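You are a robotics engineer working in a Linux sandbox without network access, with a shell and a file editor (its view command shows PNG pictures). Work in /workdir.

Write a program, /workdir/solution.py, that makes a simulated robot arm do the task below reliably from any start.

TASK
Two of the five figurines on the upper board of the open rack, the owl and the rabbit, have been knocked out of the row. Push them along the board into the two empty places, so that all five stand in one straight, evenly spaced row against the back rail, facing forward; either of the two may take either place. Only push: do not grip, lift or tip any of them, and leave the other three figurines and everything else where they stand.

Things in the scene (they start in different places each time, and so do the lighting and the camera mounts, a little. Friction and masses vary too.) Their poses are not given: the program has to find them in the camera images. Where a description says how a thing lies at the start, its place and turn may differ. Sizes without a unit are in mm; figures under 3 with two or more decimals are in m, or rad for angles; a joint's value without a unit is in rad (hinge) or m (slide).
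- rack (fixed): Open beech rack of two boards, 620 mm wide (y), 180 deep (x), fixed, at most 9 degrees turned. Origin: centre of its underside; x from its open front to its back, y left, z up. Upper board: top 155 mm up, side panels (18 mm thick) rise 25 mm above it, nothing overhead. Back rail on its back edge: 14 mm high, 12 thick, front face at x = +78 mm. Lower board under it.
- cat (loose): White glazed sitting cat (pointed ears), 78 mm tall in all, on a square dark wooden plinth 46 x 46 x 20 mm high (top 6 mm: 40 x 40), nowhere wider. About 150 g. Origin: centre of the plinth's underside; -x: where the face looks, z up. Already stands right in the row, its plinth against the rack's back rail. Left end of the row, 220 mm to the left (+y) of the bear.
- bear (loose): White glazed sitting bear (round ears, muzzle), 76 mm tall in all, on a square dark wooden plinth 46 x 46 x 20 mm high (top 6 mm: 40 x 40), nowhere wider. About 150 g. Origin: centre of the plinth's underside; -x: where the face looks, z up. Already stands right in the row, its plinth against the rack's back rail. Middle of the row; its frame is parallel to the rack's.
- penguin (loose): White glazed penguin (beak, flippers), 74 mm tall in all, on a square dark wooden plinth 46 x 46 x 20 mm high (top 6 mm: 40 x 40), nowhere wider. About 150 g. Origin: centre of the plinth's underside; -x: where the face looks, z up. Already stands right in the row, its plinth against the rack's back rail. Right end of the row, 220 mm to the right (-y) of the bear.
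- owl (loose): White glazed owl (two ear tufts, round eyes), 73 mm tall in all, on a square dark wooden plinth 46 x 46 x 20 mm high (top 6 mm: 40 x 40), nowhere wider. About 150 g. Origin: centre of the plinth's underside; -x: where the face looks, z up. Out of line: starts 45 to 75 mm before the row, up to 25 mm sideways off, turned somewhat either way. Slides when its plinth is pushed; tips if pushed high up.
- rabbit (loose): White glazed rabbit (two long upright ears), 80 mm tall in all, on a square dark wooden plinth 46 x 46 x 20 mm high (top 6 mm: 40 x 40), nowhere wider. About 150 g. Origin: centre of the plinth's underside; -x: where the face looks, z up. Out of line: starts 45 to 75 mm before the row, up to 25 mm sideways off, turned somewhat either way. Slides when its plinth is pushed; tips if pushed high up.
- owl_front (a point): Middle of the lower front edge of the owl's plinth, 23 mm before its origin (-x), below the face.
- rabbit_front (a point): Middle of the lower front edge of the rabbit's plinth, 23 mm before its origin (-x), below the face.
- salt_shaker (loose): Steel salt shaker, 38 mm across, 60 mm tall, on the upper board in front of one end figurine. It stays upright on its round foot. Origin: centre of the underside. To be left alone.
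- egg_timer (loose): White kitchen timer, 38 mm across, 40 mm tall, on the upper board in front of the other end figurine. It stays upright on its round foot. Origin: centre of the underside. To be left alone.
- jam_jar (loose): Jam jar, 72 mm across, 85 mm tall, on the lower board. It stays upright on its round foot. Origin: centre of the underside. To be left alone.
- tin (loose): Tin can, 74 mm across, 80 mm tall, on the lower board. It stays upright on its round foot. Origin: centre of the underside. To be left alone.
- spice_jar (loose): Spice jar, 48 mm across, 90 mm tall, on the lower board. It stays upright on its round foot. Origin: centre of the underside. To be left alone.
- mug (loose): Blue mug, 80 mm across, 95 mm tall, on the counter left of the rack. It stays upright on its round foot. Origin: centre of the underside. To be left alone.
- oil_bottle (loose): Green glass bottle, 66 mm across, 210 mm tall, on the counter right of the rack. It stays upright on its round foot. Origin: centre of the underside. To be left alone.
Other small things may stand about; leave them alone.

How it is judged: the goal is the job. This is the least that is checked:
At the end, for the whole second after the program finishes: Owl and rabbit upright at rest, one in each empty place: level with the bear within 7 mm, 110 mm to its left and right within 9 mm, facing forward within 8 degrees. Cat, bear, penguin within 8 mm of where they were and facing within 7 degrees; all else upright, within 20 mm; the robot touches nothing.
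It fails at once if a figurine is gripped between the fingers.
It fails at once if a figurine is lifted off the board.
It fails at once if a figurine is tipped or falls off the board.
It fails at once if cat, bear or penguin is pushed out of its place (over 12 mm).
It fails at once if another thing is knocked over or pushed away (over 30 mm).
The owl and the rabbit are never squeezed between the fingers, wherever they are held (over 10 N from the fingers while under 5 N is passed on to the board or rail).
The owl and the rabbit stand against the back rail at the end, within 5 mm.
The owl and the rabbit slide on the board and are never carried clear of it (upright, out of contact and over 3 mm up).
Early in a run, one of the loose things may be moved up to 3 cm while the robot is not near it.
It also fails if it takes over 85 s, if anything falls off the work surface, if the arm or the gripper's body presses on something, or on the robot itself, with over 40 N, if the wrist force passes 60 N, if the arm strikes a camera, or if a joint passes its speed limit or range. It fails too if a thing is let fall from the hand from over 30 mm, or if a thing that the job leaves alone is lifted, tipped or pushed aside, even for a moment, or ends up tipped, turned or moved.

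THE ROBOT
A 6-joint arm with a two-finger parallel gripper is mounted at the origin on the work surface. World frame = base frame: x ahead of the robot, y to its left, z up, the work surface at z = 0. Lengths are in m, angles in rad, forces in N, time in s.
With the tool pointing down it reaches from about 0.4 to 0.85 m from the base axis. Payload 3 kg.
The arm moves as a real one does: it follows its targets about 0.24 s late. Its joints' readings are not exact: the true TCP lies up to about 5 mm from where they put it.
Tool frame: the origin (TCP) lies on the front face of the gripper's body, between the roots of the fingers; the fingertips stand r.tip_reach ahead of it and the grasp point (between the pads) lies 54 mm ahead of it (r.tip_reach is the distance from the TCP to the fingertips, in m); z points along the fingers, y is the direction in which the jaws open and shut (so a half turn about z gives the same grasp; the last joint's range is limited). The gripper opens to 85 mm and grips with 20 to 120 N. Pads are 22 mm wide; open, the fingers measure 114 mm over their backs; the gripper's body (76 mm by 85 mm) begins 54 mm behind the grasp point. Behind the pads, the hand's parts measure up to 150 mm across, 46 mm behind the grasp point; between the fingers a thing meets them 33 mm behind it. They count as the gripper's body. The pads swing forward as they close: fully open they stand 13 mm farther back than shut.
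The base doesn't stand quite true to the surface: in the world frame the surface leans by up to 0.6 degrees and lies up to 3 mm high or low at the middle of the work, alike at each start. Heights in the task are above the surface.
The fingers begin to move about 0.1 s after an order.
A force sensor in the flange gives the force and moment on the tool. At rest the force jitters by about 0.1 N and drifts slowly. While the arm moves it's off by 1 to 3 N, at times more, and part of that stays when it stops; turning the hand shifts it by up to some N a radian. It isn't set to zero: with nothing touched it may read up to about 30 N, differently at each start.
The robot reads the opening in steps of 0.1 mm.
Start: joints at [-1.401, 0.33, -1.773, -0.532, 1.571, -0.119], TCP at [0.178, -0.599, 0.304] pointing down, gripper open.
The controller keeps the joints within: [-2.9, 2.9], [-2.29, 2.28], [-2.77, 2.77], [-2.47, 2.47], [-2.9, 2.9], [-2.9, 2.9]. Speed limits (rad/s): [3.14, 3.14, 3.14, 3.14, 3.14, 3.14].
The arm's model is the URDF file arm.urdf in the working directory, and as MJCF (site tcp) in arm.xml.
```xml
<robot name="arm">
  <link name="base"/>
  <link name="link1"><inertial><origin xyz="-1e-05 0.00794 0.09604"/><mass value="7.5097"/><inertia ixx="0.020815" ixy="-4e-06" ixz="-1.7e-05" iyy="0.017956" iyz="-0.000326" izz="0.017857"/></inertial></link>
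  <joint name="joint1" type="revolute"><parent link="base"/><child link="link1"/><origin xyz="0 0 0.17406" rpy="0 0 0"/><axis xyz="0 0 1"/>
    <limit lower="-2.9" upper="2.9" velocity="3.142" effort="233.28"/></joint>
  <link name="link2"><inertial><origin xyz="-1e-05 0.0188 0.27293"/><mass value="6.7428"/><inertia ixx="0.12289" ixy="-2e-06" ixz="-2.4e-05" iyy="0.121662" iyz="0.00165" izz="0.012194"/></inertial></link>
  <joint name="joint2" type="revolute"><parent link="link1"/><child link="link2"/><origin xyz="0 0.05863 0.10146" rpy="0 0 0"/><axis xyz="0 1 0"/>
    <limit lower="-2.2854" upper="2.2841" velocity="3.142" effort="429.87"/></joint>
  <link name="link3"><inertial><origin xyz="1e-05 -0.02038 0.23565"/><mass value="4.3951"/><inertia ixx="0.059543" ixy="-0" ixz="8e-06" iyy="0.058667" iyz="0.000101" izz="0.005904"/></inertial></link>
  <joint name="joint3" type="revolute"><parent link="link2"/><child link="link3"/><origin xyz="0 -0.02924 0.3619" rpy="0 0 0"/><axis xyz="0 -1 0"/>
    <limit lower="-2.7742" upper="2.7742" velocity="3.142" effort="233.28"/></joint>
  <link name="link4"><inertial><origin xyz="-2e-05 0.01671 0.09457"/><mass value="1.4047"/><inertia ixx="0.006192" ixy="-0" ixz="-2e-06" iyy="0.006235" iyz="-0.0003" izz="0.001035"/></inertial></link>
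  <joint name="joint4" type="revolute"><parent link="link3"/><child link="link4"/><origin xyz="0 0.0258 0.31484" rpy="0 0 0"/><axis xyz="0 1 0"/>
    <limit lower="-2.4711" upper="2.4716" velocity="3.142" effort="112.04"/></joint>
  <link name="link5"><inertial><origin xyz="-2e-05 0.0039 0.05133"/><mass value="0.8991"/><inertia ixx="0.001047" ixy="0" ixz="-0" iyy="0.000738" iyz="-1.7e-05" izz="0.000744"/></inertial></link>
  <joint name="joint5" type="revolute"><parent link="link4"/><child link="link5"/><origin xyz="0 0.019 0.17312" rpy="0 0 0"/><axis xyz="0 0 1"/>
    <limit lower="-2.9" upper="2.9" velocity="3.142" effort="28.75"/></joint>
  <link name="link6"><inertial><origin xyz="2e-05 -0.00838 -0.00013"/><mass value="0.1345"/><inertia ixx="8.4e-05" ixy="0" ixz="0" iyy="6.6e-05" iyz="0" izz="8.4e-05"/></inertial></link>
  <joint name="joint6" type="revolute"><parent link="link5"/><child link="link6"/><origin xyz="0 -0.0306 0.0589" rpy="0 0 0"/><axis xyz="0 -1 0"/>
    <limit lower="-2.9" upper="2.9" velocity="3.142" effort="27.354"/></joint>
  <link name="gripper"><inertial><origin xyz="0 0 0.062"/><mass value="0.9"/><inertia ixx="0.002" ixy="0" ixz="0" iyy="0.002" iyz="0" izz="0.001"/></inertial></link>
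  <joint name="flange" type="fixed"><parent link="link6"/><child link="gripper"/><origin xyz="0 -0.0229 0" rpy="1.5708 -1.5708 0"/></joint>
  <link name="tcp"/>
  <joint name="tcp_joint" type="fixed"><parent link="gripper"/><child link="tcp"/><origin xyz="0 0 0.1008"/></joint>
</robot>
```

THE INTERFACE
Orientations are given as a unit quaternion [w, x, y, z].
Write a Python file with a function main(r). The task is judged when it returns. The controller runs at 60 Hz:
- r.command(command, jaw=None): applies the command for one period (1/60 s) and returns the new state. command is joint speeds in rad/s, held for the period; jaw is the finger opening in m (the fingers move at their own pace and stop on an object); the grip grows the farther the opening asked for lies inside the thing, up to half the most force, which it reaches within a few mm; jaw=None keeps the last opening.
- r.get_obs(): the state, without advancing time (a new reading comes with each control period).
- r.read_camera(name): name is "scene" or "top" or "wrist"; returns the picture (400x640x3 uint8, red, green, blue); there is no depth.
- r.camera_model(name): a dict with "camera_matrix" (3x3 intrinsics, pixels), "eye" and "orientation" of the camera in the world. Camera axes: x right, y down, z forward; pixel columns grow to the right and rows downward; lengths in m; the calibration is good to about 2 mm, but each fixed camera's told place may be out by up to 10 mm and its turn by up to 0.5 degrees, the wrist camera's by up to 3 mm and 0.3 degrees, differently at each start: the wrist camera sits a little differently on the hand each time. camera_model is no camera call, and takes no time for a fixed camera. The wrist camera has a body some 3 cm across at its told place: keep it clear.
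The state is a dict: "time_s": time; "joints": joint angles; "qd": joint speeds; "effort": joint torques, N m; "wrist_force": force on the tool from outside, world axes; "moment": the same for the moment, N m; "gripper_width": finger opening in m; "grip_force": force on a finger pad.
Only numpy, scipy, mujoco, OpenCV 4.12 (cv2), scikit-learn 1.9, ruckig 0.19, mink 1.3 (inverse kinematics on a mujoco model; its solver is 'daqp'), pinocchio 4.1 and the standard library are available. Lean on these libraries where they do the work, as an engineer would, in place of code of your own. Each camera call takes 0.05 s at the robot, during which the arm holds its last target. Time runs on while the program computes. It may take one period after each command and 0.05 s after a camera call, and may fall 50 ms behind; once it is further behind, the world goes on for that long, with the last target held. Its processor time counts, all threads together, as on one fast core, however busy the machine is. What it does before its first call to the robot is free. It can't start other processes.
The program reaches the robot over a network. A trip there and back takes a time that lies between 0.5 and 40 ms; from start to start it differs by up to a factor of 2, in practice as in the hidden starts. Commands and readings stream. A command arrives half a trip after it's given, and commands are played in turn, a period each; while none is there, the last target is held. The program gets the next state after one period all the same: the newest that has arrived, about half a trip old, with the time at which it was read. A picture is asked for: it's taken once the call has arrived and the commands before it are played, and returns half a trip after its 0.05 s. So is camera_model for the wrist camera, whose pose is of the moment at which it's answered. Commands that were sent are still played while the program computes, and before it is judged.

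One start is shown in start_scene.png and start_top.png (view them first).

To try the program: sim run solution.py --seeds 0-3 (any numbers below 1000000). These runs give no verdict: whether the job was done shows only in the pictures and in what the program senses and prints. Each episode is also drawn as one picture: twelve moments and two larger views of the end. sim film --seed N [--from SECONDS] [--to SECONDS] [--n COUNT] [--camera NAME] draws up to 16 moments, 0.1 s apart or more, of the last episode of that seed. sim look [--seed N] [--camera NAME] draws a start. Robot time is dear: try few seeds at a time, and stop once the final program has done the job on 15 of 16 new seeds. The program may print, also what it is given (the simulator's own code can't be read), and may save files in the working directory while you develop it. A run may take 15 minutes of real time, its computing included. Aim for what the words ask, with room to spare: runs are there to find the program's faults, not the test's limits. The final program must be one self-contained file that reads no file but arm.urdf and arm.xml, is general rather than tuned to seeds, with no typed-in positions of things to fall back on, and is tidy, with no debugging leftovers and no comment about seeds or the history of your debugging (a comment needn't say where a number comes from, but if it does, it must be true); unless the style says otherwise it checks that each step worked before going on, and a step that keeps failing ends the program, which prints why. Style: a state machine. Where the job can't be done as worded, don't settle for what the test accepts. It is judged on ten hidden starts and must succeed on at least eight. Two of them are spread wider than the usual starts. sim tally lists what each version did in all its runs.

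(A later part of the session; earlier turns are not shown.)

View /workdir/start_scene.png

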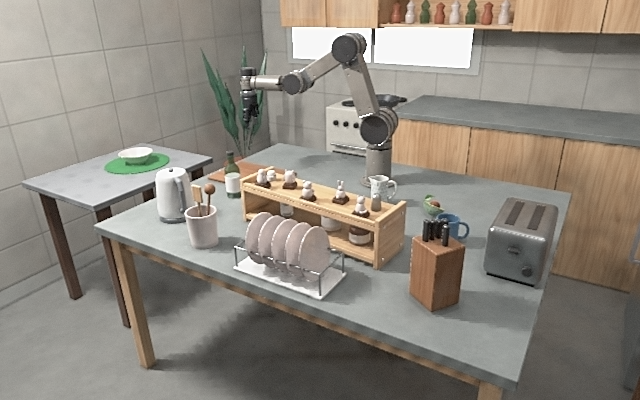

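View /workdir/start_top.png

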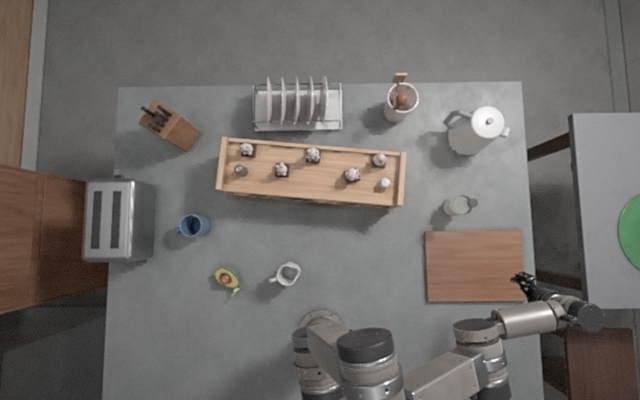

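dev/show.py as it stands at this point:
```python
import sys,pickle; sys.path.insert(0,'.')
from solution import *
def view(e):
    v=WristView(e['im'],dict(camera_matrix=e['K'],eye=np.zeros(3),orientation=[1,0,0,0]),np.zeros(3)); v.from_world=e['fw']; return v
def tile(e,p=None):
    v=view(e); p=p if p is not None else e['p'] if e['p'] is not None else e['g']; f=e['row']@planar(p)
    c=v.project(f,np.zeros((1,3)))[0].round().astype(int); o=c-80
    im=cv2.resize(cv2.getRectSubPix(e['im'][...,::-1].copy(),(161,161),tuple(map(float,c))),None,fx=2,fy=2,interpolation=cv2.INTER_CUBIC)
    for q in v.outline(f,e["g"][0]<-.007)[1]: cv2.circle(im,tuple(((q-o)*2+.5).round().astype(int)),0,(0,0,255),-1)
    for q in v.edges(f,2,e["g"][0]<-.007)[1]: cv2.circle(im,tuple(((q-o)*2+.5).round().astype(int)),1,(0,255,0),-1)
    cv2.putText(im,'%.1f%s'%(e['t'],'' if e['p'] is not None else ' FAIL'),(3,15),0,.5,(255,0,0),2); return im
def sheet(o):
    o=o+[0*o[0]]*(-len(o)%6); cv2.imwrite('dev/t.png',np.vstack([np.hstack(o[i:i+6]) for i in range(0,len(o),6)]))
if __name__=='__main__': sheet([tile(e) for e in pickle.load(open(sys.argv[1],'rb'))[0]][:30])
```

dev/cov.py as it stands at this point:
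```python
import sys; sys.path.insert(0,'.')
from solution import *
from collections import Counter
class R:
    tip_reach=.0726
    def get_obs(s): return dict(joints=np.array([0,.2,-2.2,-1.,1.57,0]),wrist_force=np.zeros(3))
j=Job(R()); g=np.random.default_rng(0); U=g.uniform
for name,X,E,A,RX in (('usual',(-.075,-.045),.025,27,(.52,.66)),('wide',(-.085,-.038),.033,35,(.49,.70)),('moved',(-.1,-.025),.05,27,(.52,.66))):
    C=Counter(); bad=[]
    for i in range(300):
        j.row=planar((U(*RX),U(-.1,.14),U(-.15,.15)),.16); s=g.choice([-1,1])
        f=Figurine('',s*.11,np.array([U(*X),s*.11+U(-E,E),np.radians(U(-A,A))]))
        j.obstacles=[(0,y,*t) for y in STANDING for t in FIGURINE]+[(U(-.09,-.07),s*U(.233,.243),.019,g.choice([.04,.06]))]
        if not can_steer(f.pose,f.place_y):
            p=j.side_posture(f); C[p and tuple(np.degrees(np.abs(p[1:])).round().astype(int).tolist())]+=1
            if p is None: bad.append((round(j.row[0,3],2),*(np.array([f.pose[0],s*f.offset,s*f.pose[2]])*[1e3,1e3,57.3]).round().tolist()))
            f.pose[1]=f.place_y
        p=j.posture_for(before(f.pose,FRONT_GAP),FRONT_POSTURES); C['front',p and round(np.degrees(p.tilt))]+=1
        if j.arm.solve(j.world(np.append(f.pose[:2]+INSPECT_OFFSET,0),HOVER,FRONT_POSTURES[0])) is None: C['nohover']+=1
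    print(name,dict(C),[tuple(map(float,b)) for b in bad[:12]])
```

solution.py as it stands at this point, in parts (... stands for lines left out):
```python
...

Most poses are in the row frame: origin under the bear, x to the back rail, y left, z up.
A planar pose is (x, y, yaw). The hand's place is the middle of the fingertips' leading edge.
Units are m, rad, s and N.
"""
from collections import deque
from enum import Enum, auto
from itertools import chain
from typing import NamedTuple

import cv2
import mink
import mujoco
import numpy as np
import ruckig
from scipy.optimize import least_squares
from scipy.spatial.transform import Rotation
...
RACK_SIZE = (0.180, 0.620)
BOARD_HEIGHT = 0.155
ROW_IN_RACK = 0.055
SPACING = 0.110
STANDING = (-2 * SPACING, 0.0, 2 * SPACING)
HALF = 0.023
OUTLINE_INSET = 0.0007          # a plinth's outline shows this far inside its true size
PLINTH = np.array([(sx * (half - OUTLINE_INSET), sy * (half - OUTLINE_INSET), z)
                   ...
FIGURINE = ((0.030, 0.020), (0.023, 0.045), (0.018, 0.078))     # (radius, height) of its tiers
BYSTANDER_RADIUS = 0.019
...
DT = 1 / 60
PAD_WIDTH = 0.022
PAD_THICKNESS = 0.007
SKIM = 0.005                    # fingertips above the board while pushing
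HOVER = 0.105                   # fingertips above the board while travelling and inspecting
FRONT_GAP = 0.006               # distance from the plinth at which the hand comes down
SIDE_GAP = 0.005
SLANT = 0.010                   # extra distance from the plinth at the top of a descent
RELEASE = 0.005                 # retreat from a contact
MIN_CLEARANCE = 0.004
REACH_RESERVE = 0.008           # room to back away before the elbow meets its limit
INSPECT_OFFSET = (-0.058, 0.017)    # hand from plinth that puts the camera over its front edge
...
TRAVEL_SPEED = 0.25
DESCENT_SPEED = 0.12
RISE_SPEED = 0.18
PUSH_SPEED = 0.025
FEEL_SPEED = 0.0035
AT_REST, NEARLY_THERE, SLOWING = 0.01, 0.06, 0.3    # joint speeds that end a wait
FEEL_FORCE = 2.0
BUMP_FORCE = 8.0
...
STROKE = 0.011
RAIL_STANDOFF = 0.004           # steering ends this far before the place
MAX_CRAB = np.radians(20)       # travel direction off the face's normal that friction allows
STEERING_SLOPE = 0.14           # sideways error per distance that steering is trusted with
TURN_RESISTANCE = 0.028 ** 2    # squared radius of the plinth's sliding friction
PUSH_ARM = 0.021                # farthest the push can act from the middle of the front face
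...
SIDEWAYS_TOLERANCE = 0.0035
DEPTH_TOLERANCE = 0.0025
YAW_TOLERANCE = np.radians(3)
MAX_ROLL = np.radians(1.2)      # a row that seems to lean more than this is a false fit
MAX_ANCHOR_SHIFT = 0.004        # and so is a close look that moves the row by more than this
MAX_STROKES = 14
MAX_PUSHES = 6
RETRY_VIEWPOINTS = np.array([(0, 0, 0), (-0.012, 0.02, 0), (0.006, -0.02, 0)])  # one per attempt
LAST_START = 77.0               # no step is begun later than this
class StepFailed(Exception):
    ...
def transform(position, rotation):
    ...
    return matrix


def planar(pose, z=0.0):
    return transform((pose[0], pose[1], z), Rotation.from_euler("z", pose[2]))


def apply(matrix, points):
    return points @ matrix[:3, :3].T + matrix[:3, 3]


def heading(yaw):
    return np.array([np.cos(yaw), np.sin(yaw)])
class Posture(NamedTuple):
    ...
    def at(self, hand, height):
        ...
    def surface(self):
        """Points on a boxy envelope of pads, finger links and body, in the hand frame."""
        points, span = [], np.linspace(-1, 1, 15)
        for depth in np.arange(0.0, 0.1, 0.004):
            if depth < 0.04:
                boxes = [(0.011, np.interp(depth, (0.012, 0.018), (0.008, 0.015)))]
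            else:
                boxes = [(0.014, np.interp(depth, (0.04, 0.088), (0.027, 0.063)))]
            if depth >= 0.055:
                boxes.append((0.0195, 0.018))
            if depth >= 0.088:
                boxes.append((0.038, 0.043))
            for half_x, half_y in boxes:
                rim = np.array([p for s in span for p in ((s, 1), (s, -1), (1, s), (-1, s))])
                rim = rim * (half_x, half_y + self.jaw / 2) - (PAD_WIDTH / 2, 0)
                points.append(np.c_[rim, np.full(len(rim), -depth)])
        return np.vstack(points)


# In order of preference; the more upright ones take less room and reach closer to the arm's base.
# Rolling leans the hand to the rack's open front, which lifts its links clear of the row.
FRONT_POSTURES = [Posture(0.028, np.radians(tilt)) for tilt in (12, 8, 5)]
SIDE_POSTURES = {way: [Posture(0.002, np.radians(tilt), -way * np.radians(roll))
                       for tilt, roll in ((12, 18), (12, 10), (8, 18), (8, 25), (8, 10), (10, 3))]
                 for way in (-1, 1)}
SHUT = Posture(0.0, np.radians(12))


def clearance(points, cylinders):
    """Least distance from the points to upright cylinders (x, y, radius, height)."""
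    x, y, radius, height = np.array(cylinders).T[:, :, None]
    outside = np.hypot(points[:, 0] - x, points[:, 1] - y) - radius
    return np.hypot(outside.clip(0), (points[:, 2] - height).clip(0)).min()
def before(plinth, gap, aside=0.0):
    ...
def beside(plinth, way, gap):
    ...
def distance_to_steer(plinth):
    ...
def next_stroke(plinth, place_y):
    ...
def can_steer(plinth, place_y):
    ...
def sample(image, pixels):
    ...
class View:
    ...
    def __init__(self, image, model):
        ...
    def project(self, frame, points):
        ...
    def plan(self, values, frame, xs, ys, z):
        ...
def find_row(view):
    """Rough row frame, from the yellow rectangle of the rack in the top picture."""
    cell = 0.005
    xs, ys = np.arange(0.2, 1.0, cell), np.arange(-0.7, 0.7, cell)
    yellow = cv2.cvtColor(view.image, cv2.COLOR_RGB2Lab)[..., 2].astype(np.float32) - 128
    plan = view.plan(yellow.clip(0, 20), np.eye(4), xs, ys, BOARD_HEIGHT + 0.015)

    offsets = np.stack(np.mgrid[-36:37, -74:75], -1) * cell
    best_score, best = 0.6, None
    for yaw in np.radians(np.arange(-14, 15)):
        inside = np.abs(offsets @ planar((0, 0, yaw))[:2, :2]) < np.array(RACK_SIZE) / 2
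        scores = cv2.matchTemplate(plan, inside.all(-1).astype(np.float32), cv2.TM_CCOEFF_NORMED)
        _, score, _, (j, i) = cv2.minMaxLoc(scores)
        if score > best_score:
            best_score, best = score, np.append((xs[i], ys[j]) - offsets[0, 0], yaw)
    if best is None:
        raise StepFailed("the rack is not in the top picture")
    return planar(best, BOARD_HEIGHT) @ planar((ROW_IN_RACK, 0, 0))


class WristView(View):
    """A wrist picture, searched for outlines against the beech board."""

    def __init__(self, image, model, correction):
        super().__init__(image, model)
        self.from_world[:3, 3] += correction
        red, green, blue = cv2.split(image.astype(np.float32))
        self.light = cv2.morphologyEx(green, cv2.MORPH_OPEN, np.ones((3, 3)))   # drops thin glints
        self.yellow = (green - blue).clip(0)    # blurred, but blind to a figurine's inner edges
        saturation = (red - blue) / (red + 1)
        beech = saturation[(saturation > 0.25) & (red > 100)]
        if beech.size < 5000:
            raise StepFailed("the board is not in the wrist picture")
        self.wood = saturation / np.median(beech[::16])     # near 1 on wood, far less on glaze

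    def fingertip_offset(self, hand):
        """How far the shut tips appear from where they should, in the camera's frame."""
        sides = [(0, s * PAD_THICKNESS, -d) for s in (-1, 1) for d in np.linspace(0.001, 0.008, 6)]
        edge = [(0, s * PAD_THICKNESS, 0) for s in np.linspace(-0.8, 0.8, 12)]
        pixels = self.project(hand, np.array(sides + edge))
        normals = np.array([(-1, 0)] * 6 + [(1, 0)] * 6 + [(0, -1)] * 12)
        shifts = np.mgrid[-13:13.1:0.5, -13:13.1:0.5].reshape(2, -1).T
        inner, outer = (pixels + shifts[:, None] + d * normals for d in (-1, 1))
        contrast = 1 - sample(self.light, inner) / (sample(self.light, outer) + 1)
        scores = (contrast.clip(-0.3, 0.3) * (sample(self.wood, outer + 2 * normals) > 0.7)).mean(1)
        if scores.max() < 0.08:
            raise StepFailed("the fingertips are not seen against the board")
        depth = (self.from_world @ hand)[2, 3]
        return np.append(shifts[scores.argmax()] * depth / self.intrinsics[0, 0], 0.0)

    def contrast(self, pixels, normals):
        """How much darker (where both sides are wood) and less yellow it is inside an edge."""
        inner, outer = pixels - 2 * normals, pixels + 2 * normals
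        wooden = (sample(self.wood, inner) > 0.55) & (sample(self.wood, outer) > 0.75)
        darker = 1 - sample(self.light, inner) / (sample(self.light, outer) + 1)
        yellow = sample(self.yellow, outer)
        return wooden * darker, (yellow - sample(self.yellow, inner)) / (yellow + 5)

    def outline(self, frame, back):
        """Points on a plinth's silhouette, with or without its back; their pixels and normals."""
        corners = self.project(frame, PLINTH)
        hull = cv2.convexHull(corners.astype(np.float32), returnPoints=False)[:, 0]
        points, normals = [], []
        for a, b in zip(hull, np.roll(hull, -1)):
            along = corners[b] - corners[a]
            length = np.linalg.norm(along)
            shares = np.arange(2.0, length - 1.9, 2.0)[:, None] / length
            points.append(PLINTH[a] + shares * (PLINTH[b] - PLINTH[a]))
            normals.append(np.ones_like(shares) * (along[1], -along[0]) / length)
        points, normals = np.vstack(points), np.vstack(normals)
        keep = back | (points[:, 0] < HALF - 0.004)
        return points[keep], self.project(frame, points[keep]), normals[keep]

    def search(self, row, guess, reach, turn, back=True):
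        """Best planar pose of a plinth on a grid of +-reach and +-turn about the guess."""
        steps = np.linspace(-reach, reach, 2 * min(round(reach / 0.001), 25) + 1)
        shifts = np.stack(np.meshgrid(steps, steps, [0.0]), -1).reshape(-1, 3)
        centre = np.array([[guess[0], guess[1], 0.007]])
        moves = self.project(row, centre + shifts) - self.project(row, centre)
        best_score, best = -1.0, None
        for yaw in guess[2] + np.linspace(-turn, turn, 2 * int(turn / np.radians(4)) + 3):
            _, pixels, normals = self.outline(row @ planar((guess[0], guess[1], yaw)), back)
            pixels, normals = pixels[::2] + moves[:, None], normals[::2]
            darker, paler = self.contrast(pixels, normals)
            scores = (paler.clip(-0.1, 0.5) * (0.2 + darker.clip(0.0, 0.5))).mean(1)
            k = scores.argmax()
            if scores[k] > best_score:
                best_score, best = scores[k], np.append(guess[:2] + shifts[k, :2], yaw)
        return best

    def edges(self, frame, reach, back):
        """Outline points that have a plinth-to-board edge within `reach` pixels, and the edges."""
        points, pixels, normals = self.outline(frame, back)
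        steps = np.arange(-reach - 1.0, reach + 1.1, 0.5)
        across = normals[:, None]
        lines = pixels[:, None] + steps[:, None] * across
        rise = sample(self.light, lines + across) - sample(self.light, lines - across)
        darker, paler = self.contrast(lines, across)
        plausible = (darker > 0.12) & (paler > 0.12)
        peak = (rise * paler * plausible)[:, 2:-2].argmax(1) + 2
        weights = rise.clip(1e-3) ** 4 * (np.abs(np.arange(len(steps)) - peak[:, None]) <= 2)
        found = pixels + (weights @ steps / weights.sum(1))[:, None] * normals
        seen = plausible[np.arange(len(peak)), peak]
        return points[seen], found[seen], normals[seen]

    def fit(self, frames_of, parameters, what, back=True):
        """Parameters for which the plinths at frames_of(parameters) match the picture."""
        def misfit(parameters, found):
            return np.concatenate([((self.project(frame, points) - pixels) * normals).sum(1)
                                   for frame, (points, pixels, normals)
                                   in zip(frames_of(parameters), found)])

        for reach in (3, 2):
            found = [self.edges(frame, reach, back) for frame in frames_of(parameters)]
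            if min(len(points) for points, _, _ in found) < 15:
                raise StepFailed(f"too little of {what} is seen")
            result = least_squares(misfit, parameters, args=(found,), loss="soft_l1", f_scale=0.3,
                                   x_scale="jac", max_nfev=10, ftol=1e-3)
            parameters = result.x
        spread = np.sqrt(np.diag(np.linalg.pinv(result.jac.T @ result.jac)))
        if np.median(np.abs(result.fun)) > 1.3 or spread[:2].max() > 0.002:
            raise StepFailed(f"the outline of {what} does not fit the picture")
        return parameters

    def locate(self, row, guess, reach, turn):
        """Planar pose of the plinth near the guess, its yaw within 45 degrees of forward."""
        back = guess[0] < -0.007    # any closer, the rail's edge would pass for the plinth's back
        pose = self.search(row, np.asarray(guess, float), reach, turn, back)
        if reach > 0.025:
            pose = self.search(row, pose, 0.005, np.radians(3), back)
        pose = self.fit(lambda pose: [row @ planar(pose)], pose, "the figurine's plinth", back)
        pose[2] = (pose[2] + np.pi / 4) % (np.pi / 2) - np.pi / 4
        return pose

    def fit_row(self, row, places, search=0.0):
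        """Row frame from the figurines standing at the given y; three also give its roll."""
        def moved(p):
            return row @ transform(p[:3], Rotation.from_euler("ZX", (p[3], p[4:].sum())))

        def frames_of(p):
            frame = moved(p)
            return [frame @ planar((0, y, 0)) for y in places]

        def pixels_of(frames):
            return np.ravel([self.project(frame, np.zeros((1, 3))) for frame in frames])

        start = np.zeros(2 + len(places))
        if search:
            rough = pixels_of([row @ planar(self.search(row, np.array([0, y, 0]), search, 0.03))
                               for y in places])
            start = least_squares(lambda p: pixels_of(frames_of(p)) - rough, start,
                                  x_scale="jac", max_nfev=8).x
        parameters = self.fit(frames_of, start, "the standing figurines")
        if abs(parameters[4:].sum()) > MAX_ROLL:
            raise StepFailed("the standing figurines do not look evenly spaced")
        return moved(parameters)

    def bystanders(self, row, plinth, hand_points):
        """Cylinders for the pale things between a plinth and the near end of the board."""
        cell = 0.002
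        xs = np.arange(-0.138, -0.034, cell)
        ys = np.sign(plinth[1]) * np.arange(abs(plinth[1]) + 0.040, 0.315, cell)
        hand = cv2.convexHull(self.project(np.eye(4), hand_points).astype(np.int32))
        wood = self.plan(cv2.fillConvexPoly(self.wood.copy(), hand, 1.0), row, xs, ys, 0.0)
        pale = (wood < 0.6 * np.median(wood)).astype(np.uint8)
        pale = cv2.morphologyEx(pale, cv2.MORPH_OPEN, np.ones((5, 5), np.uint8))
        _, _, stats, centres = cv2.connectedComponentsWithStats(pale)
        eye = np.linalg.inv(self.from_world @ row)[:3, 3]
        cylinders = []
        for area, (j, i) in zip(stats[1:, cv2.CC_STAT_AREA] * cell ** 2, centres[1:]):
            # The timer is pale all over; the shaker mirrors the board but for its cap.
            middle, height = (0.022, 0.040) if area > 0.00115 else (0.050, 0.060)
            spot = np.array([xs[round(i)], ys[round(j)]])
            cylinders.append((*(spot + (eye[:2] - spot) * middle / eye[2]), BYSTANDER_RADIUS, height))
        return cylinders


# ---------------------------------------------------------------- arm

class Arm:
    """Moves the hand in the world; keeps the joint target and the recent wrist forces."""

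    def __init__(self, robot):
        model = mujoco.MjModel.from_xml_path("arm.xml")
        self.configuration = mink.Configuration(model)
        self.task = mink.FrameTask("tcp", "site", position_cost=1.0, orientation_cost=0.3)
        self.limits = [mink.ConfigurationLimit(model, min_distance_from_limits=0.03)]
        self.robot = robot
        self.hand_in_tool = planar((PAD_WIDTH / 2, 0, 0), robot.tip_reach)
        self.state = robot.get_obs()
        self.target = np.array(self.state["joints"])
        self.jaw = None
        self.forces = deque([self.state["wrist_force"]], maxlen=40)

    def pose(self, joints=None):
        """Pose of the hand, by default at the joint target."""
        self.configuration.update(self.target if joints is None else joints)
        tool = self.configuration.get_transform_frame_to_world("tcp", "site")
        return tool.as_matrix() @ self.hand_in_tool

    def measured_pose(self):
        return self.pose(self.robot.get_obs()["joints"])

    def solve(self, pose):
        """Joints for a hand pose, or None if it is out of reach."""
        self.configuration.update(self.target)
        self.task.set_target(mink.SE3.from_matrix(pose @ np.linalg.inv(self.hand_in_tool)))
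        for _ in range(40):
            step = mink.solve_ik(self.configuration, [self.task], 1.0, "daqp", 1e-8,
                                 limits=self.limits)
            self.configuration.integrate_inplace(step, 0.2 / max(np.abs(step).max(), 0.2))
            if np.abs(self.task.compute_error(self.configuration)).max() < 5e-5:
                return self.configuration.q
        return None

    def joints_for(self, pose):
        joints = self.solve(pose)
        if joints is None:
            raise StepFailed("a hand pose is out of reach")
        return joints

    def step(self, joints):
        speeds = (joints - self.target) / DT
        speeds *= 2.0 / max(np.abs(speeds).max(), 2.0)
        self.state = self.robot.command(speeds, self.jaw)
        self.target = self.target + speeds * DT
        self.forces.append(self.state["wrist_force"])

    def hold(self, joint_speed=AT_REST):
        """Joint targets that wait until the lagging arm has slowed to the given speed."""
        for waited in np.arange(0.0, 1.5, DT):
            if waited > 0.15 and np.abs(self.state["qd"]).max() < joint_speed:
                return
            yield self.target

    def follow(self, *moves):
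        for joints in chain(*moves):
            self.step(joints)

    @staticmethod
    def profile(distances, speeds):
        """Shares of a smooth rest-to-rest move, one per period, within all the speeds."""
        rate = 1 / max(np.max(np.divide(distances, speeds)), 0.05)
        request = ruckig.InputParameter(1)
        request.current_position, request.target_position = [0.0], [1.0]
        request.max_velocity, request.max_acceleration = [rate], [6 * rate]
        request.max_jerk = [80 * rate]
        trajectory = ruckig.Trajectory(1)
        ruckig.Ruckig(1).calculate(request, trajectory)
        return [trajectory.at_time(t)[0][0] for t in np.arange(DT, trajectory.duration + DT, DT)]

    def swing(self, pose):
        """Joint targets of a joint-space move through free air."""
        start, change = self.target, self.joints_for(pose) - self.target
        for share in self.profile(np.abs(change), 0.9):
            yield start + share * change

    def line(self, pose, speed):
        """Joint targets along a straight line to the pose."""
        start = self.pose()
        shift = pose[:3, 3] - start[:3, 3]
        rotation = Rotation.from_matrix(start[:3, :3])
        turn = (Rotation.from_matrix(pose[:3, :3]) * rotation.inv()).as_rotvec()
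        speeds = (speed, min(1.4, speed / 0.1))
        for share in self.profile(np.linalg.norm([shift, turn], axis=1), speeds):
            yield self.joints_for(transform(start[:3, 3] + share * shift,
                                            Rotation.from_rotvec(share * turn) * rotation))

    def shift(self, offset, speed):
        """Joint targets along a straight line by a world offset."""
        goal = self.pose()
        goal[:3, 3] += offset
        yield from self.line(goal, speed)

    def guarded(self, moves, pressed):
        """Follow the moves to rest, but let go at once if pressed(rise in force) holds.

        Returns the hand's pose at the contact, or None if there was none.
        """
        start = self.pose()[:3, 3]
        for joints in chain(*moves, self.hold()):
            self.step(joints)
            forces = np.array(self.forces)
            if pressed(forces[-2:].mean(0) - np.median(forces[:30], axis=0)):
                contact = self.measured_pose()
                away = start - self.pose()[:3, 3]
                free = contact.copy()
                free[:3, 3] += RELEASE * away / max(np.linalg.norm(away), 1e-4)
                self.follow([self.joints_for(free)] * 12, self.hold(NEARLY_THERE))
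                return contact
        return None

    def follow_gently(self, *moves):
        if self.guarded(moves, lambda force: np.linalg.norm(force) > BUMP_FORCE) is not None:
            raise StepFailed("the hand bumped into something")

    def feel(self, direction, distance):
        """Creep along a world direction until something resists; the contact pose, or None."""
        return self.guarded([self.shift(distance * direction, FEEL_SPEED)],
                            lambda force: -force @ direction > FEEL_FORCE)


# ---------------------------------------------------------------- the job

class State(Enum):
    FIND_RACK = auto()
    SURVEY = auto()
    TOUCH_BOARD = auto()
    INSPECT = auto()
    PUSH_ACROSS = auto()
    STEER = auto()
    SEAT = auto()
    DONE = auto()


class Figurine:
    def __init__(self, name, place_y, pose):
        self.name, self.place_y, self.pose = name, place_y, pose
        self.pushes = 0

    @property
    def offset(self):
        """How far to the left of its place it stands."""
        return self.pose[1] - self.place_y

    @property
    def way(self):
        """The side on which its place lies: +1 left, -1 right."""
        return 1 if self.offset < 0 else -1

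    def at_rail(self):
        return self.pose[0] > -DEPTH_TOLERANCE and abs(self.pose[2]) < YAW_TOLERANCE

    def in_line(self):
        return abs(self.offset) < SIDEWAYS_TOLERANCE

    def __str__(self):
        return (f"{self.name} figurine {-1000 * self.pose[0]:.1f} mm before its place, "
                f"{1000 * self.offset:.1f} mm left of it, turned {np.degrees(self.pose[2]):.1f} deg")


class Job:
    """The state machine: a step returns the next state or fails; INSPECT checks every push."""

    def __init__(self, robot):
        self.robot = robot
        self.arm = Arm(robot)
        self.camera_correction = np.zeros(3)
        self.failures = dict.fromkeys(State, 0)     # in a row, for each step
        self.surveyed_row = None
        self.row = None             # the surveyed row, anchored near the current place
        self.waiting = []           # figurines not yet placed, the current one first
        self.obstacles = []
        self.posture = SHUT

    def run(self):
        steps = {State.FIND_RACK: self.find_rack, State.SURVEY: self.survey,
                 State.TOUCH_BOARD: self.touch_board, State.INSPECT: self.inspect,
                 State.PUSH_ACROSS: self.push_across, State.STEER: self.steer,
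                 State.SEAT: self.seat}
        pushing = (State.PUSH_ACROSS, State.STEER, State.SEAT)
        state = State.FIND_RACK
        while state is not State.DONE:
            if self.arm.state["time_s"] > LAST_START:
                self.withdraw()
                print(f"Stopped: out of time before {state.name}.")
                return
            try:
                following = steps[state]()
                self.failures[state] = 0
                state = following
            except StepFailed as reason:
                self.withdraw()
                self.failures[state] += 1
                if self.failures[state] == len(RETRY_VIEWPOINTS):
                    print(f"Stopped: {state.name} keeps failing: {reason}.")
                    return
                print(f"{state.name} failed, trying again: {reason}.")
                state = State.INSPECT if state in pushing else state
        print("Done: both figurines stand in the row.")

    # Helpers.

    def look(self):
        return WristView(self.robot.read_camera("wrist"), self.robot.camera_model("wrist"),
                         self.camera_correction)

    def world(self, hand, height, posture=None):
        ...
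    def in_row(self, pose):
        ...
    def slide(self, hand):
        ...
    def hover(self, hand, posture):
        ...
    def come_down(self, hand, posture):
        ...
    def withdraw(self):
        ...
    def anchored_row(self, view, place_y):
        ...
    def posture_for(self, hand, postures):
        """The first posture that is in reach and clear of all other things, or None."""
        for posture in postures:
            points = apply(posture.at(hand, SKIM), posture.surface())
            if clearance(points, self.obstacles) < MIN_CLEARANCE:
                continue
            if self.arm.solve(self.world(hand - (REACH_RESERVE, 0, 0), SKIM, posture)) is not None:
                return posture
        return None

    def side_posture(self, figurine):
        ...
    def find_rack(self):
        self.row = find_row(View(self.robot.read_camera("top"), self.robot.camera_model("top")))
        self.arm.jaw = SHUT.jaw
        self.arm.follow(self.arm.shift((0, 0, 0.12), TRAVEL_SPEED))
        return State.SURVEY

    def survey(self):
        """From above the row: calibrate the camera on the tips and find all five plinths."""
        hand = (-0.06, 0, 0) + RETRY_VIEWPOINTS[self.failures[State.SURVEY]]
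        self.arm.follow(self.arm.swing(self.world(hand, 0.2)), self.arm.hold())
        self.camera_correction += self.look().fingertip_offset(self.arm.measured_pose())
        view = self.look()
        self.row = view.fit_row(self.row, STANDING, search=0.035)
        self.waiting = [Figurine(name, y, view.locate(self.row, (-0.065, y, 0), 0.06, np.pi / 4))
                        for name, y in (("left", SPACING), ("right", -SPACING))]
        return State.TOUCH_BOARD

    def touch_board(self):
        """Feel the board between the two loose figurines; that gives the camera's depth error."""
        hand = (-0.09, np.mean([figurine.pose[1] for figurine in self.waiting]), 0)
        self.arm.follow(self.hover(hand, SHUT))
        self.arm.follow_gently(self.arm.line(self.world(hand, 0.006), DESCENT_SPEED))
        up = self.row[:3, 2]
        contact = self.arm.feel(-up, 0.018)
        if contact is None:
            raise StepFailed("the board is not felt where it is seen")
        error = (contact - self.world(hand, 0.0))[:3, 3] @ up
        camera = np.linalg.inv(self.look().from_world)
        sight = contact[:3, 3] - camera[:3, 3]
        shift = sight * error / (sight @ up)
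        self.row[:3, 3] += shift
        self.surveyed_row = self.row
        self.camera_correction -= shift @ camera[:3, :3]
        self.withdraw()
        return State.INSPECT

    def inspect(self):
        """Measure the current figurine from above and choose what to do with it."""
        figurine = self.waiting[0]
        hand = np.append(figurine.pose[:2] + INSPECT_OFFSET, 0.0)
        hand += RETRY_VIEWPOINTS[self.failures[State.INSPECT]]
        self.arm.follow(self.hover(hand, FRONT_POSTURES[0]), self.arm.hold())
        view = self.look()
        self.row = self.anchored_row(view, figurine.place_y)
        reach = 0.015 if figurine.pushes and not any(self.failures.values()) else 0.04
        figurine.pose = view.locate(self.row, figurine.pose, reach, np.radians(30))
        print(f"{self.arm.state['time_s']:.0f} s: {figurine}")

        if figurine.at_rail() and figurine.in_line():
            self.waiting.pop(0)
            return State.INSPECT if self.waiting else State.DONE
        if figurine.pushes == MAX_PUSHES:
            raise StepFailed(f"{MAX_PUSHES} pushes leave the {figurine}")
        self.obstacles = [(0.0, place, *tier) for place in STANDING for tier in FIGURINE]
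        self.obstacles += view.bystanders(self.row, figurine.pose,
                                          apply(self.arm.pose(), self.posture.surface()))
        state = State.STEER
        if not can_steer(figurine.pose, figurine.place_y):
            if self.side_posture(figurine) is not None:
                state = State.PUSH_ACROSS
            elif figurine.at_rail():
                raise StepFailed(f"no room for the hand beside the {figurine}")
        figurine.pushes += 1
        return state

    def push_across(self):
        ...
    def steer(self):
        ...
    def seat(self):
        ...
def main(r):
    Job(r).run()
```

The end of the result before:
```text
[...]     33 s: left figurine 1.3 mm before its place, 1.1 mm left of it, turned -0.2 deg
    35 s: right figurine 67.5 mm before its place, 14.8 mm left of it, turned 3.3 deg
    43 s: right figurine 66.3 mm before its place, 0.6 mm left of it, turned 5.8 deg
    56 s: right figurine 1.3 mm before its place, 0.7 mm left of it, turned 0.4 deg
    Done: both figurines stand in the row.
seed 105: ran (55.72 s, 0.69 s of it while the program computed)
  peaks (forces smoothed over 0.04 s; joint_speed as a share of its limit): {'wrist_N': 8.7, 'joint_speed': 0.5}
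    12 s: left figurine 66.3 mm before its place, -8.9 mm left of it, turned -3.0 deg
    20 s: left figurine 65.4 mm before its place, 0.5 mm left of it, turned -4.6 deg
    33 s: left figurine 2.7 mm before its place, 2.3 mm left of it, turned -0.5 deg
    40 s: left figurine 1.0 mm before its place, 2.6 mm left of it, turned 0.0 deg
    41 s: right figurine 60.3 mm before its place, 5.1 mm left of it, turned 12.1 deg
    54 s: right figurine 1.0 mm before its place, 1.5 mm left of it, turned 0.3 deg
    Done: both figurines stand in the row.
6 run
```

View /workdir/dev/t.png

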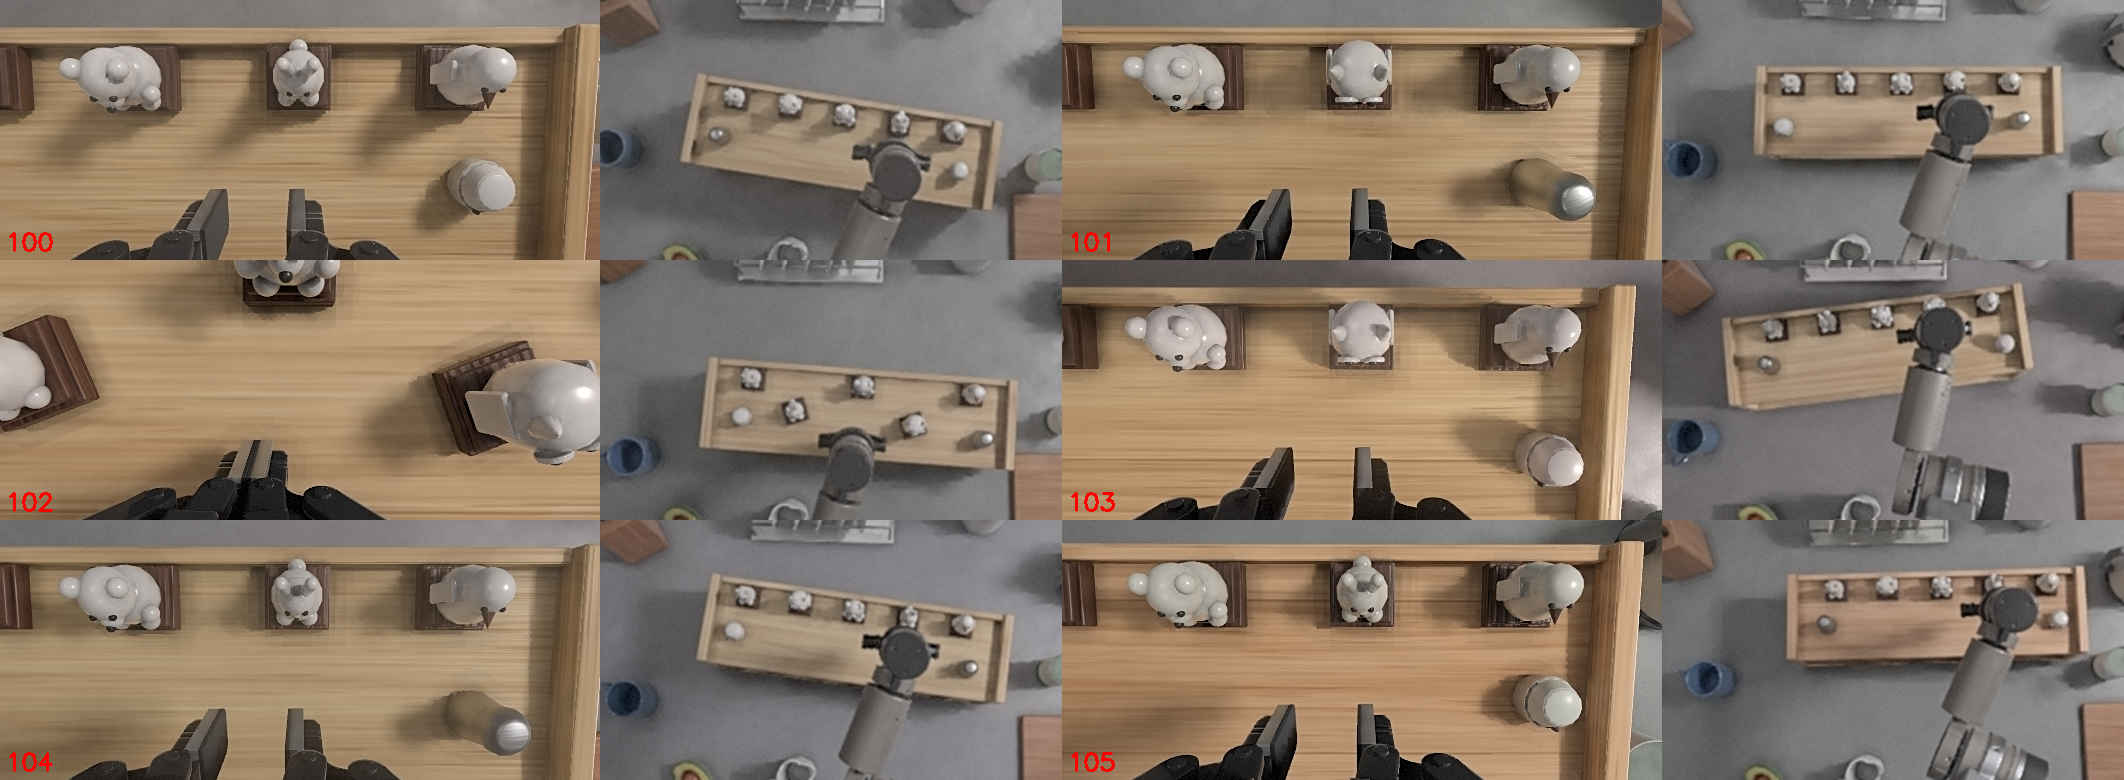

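```bash
cd /workdir; (sed '/^def main/,$d' solution.py; cat <<'E'
import pickle
def main(r):
    j=Job(r); top=(r.read_camera('top'),r.camera_model('top')); j.find_rack()
    j.arm.follow(j.arm.swing(j.world((-.06,0,0),.2)),j.arm.hold())
    c=j.look().fingertip_offset(j.arm.measured_pose())
    pickle.dump((top,(r.read_camera('wrist'),r.camera_model('wrist')),c),open('dev/n_%d.pkl'%int(abs(top[1]['eye'][1]*1e7)),'wb')); print(j.row[:3,3])
E
) > dev/p4.py; for s in 100 102 104; do sim run dev/p4.py --seeds $s | sed -n 4p; done
cat > dev/a.py <<'E'
import sys,glob; sys.path.insert(0,'dev')
from show import *
import solution; solution.MAX_ROLL=1
np.set_printoptions(precision=1,suppress=True,linewidth=200); o=[]
for f in sorted(glob.glob('dev/n_*.pkl')):
    top,s,c=pickle.load(open(f,'rb')); v=WristView(*s,c); r0=find_row(View(*top))
    P=[v.search(r0,np.array([0,y,0]),.035,.03) for y in STANDING]
    R=v.fit_row(r0,STANDING,.035); print(f,R[:3,3]*1e3,Rotation.from_matrix(R[:3,:3]).as_euler('ZYX',degrees=True),Rotation.from_matrix(r0[:3,:3]).as_euler('ZYX',degrees=True),np.array(P).ravel()*1e3)
    e=dict(im=v.image,K=v.intrinsics,fw=v.from_world,g=np.array([-1,0,0]),t=0,p=1)
    o+=[tile(dict(e,row=r0),p) for p in P[::-1]]+[tile(dict(e,row=R),np.array([0,y,0])) for y in STANDING[::-1]]
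sheet(o)
E
python3 dev/a.py
```

View /workdir/dev/t.png

```text
    [ 0.51446474 -0.02265452  0.155     ]
    [ 0.50992462 -0.03287848  0.155     ]
    [ 0.5546987  -0.01074907  0.155     ]
dev/n_202200.pkl [503.2 -44.7 160.4] [-3.   0.  -0.2] [-3.  0.  0.] [  -5.6 -235.4  -30.    -5.6  -14.     0.    -7.   210.2    0. ]
dev/n_247614.pkl [573.   -7.1 154.3] [-5.4  0.   2.4] [-6.  0.  0.] [  18.2 -210.2   30.    18.2    5.6    0.    16.8  229.8   30. ]
dev/n_318495.pkl [526.   -7.6 149.4] [-7.   0.   3.6] [-8.  0.  0.] [   9.8 -196.2   30.     8.4   15.4  -30.     5.6  239.6   30. ]
```

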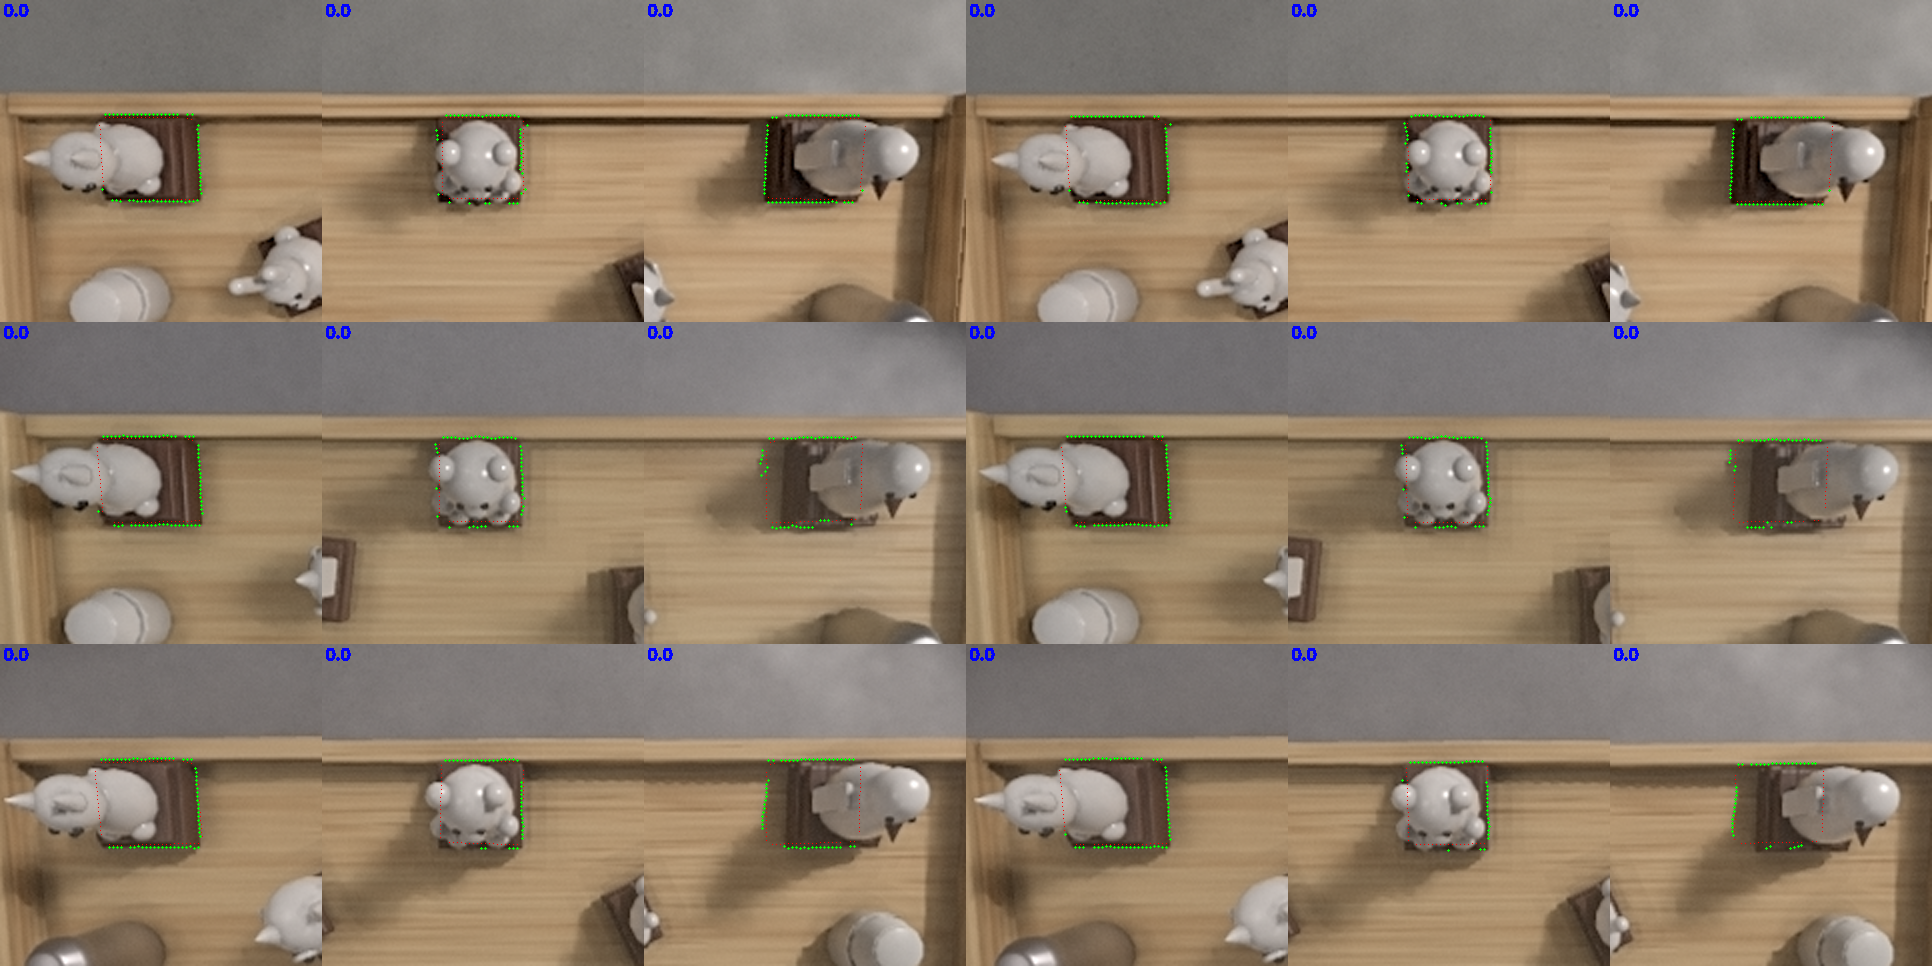

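```bash
cd /workdir; python3 - <<'E'
s=open('solution.py').read()
def rep(a,b):
    global s
    assert s.count(a)>=1,a
    s=s.replace(a,b)
def between(a,b,new):
    global s
    i=s.index(a); j=s.index(b,i); s=s[:i]+new+s[j:]
between("    def search(","    def edges",'''    def scores(self, row, pose, steps, back=True):
        """How well a plinth's outline shows at the pose shifted by each pair of steps in x, y."""
        shifts = np.stack(np.meshgrid(steps, steps, [0.0], indexing="ij"), -1).reshape(-1, 3)
        centre = np.array([[pose[0], pose[1], 0.007]])
        moves = self.project(row, centre + shifts) - self.project(row, centre)
        _, pixels, normals = self.outline(row @ planar(pose), back)
        darker, paler = self.contrast(pixels[::2] + moves[:, None], normals[::2])
        scores = (paler.clip(-0.1, 0.5) * (0.2 + darker.clip(0.0, 0.5))).mean(1)
        return scores.reshape(len(steps), len(steps))

    def search(self, row, guess, reach, turn, back=True):
        """Best planar pose of a plinth on a grid of +-reach and +-turn about the guess."""
        steps = np.linspace(-reach, reach, 2 * min(round(reach / 0.001), 25) + 1)
        yaws = guess[2] + np.linspace(-turn, turn, 2 * int(turn / np.radians(4)) + 3)
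        scores = np.array([self.scores(row, (guess[0], guess[1], yaw), steps, back) for yaw in yaws])
        k, i, j = np.unravel_index(scores.argmax(), scores.shape)
        return np.array([guess[0] + steps[i], guess[1] + steps[j], yaws[k]])

    def search_row(self, row):
        """Better row frame from the three standing figurines.

        They are sought together, the two ends equally far from the bear: alone, an end
        figurine's shadow can pass for its plinth.
        """
        steps, slack = np.linspace(-0.045, 0.045, 61), 7
        right, bear, left = (self.scores(row, (0, y, 0), steps) for y in STANDING)
        spreads = list(product(range(-slack, slack + 1), repeat=2))
        totals = np.array([bear + np.roll(left, np.negative(d), (0, 1)) + np.roll(right, d, (0, 1))
                           for d in spreads])[:, slack:-slack, slack:-slack]
        k, i, j = np.unravel_index(totals.argmax(), totals.shape)
        middle, spread = steps[[i + slack, j + slack]], np.multiply(spreads[k], steps[1] - steps[0])
        spots = np.array([np.append(middle + np.sign(y) * spread + (0, y), 0) for y in STANDING])
        seen, places = self.project(row, spots), np.outer(STANDING, (0, 1, 0))
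        result = least_squares(lambda p: (self.project(adjusted(row, p), places) - seen).ravel(),
                               np.zeros(4), x_scale="jac", max_nfev=8)
        return adjusted(row, result.x)

''')
between("    def fit_row(","    def bystanders",'''    def fit_row(self, row, places):
        """Exact row frame from the figurines standing at the given y; three also give its roll."""
        def frames_of(parameters):
            frame = adjusted(row, parameters)
            return [frame @ planar((0, y, 0)) for y in places]

        parameters = self.fit(frames_of, np.zeros(2 + len(places)), "the standing figurines")
        if abs(parameters[4:].sum()) > MAX_ROLL:
            raise StepFailed("the standing figurines do not look evenly spaced")
        return adjusted(row, parameters)

''')
rep("def apply(matrix",'''def adjusted(frame, change):
    """The frame moved by (x, y, z, yaw) or (x, y, z, yaw, roll)."""
    return frame @ transform(change[:3], Rotation.from_euler("ZX", (change[3], change[4:].sum())))


def apply(matrix''')
rep("import chain","import chain, product")
rep("self.search(row, np.asarray(guess, float), reach","self.search(row, guess, reach")
rep("view.fit_row(self.row, STANDING, search=0.035)","view.fit_row(view.search_row(self.row), STANDING)")
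rep("view.locate(self.row, (-0.065, y, 0), 0.06, np.pi / 4)","view.search(self.row, (-0.065, y, 0), 0.055, np.pi / 4)")
rep("(12, 8, 5)]","(12, 8, 5, 3)]")
rep("SHUT = Posture(0.0, np.radians(12))\n","SHUT_POSTURES = [Posture(0.0, np.radians(tilt)) for tilt in (12, 6, 2)]\n")
rep("self.posture = SHUT\n","self.posture = SHUT_POSTURES[0]\n")
rep("self.arm.jaw = SHUT.jaw","self.arm.jaw = self.posture.jaw")
rep("        self.obstacles = []\n","        self.bystanders = []\n")
between("        hand = (-0.09, np.mean","        self.arm.follow_gently(self.arm.line(self.world(hand, 0.006)",'''        hand = np.array([-0.075, np.mean([figurine.pose[1] for figurine in self.waiting]), 0.0])
        posture = self.posture_for(hand, SHUT_POSTURES)
        if posture is None:
            raise StepFailed("no room for the hand before the bear")
        self.arm.follow(self.hover(hand, posture))
''')
rep('''        for posture in postures:
''','''        spots = [(0.0, y) for y in STANDING] + [other.pose[:2] for other in self.waiting[1:]]
        obstacles = [(*spot, *tier) for spot in spots for tier in FIGURINE] + self.bystanders
        for posture in postures:
''')
rep("clearance(points, self.obstacles)","clearance(points, obstacles)")
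between("        self.obstacles = [(0.0, place","        state = State.STEER",'''        self.bystanders = view.bystanders(self.row, figurine.pose,
                                          apply(self.arm.pose(), self.posture.surface()))
''')
between('                self.withdraw()\n                print(f"Stopped: out of time',"    # Helpers.",'''                self.withdraw()
                raise StepFailed(f"out of time before {state.name}")
            try:
                following = steps[state]()
                self.failures[state] = 0
                state = following
            except StepFailed as reason:
                print(f"{state.name} failed: {reason}.")
                self.withdraw()
                self.failures[state] += 1
                if self.failures[state] == len(RETRY_VIEWPOINTS):
                    raise StepFailed(f"{state.name} keeps failing: {reason}") from reason
                state = State.INSPECT if state in pushing else state

''')
rep('''    Job(r).run()''','''    try:
        Job(r).run()
    except StepFailed as reason:
        print(f"Stopped: {reason}.")
    else:
        print("Done: both figurines stand in the row.")''')
open('solution.py','w').write(s)
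E
cat > dev/a.py <<'E'
import sys,glob,time; sys.path.insert(0,'dev')
from show import *
np.set_printoptions(precision=1,suppress=True,linewidth=200); g=np.random.default_rng(0)
V=[]
for f in sorted(glob.glob('dev/[ns]_*.pkl')):
    d=pickle.load(open(f,'rb')); V.append((WristView(*d[1],np.zeros(3)),find_row(View(*d[0]))))
for f in sorted(glob.glob('dev/r_*.pkl')):
    e=pickle.load(open(f,'rb'))[0][0]; V.append((view(e),e['row']@planar((-.008,0,0),-.008)))
for v,r0 in V:
    O=[]
    for k in range(8):
        t=time.process_time()
        try: R=v.fit_row(v.search_row(adjusted(r0,g.uniform(-1,1,4)*[.008,.008,.003,.012])),STANDING); O.append(np.r_[R[:3,3]*1e3,Rotation.from_matrix(R[:3,:3]).as_euler('ZYX',degrees=True)[::2]])
        except StepFailed as x: print(x)
    print(np.mean(O,0),np.ptp(O,axis=0),'%.2f'%(time.process_time()-t))
E
python3 dev/a.py; sed -i 's/j.obstacles=\[(0,y,\*t) for y in STANDING for t in FIGURINE\]+/j.bystanders=/; s/(.49,.70))/(.47,.70))/; s/(.52,.66)/(.50,.66)/g' dev/cov.py; sed -i "s/^        p=j.posture_for(before/        C['touch',j.posture_for(np.array([-.075,0,0]),SHUT_POSTURES) is not None]+=1\n&/" dev/cov.py; python3 dev/cov.py; python3 -m pyflakes solution.py
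```

```text
[503.3 -42.7 160.4  -3.   -0.2] [0. 0. 0. 0. 0.] 0.05
[567.7  -4.3 163.9  -6.   -0.2] [0.6 0.  0.1 0.1 0.1] 0.05
[520.   -5.5 162.7  -7.6  -0. ] [0. 0. 0. 0. 0.] 0.05
[578.8 -43.5 163.6   5.3  -0.2] [0.1 0.  0.  0.  0. ] 0.04
[631.1  21.8 165.5  -1.5   0.2] [0.  0.3 0.1 0.  0.1] 0.04
[620.7   7.3 162.3  -7.7  -0.4] [0.  0.  0.1 0.  0. ] 0.05
[656.7 -65.9 162.6  -3.3   0.1] [0. 0. 0. 0. 0.] 0.04
[522.9  45.7 163.4  -4.1  -0.1] [0.4 0.1 0.  0.1 0. ] 0.05
[647.   27.5 164.8   5.3  -0.1] [0. 0. 0. 0. 0.] 0.04
[585.7  64.6 161.4  -6.6   0.1] [0.1 0.  0.  0.  0. ] 0.05
[564.3 -24.9 162.4  -6.7  -0. ] [0. 0. 0. 0. 0.] 0.04
[612.4  28.3 161.8  -5.4   0.2] [0. 0. 0. 0. 0.] 0.05
[588.5  81.6 164.7   1.9   0.2] [0. 0. 0. 0. 0.] 0.04
[582.4 -46.5 163.5   5.3  -0.3] [0. 0. 0. 0. 0.] 0.05
[634.5  19.9 165.4  -1.6   0.2] [0.  0.1 0.  0.  0. ] 0.05
[624.4   5.9 162.   -7.7  -0.4] [0. 0. 0. 0. 0.] 0.04
[656.5 -67.  162.7  -3.3   0. ] [0. 0. 0. 0. 0.] 0.05
[525.3  42.8 163.3  -4.1  -0.1] [0. 0. 0. 0. 0.] 0.04
[586.3  62.9 161.4  -6.6   0.1] [0.  0.1 0.  0.  0. ] 0.04
[568.1 -26.6 162.   -6.7  -0. ] [0. 0. 0. 0. 0.] 0.05
[591.3  79.4 164.6   1.9   0.2] [0. 0. 0. 0. 0.] 0.04
usual {(12, 18): 235, ('touch', True): 300, ('front', 12): 295, (12, 10): 6, ('front', 8): 5} []
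wide {(8, 10): 2, ('touch', True): 300, ('front', 12): 266, (12, 18): 217, ('front', 8): 20, (12, 10): 20, ('front', 5): 10, (8, 18): 5, (8, 25): 1, ('front', 3): 2, (10, 3): 4, ('front', None): 2, None: 1} [(0.48, -46.0, -32.0, 30.0)]
moved {(12, 18): 207, ('touch', True): 300, ('front', 12): 284, None: 24, (8, 18): 13, ('front', 8): 13, ('front', 5): 3, (12, 10): 5, (8, 25): 15, (10, 3): 2} [(0.57, -34.0, 39.0, -13.0), (0.61, -28.0, 43.0, 4.0), (0.56, -41.0, 44.0, -26.0), (0.58, -64.0, 48.0, -2.0), (0.51, -31.0, -44.0, -1.0), (0.56, -26.0, -31.0, 25.0), (0.59, -27.0, 31.0, -27.0), (0.63, -56.0, 48.0, -11.0), (0.6, -37.0, -49.0, 8.0), (0.59, -88.0, 43.0, -26.0), (0.51, -35.0, -40.0, 21.0), (0.65, -28.0, 36.0, -8.0)]
```

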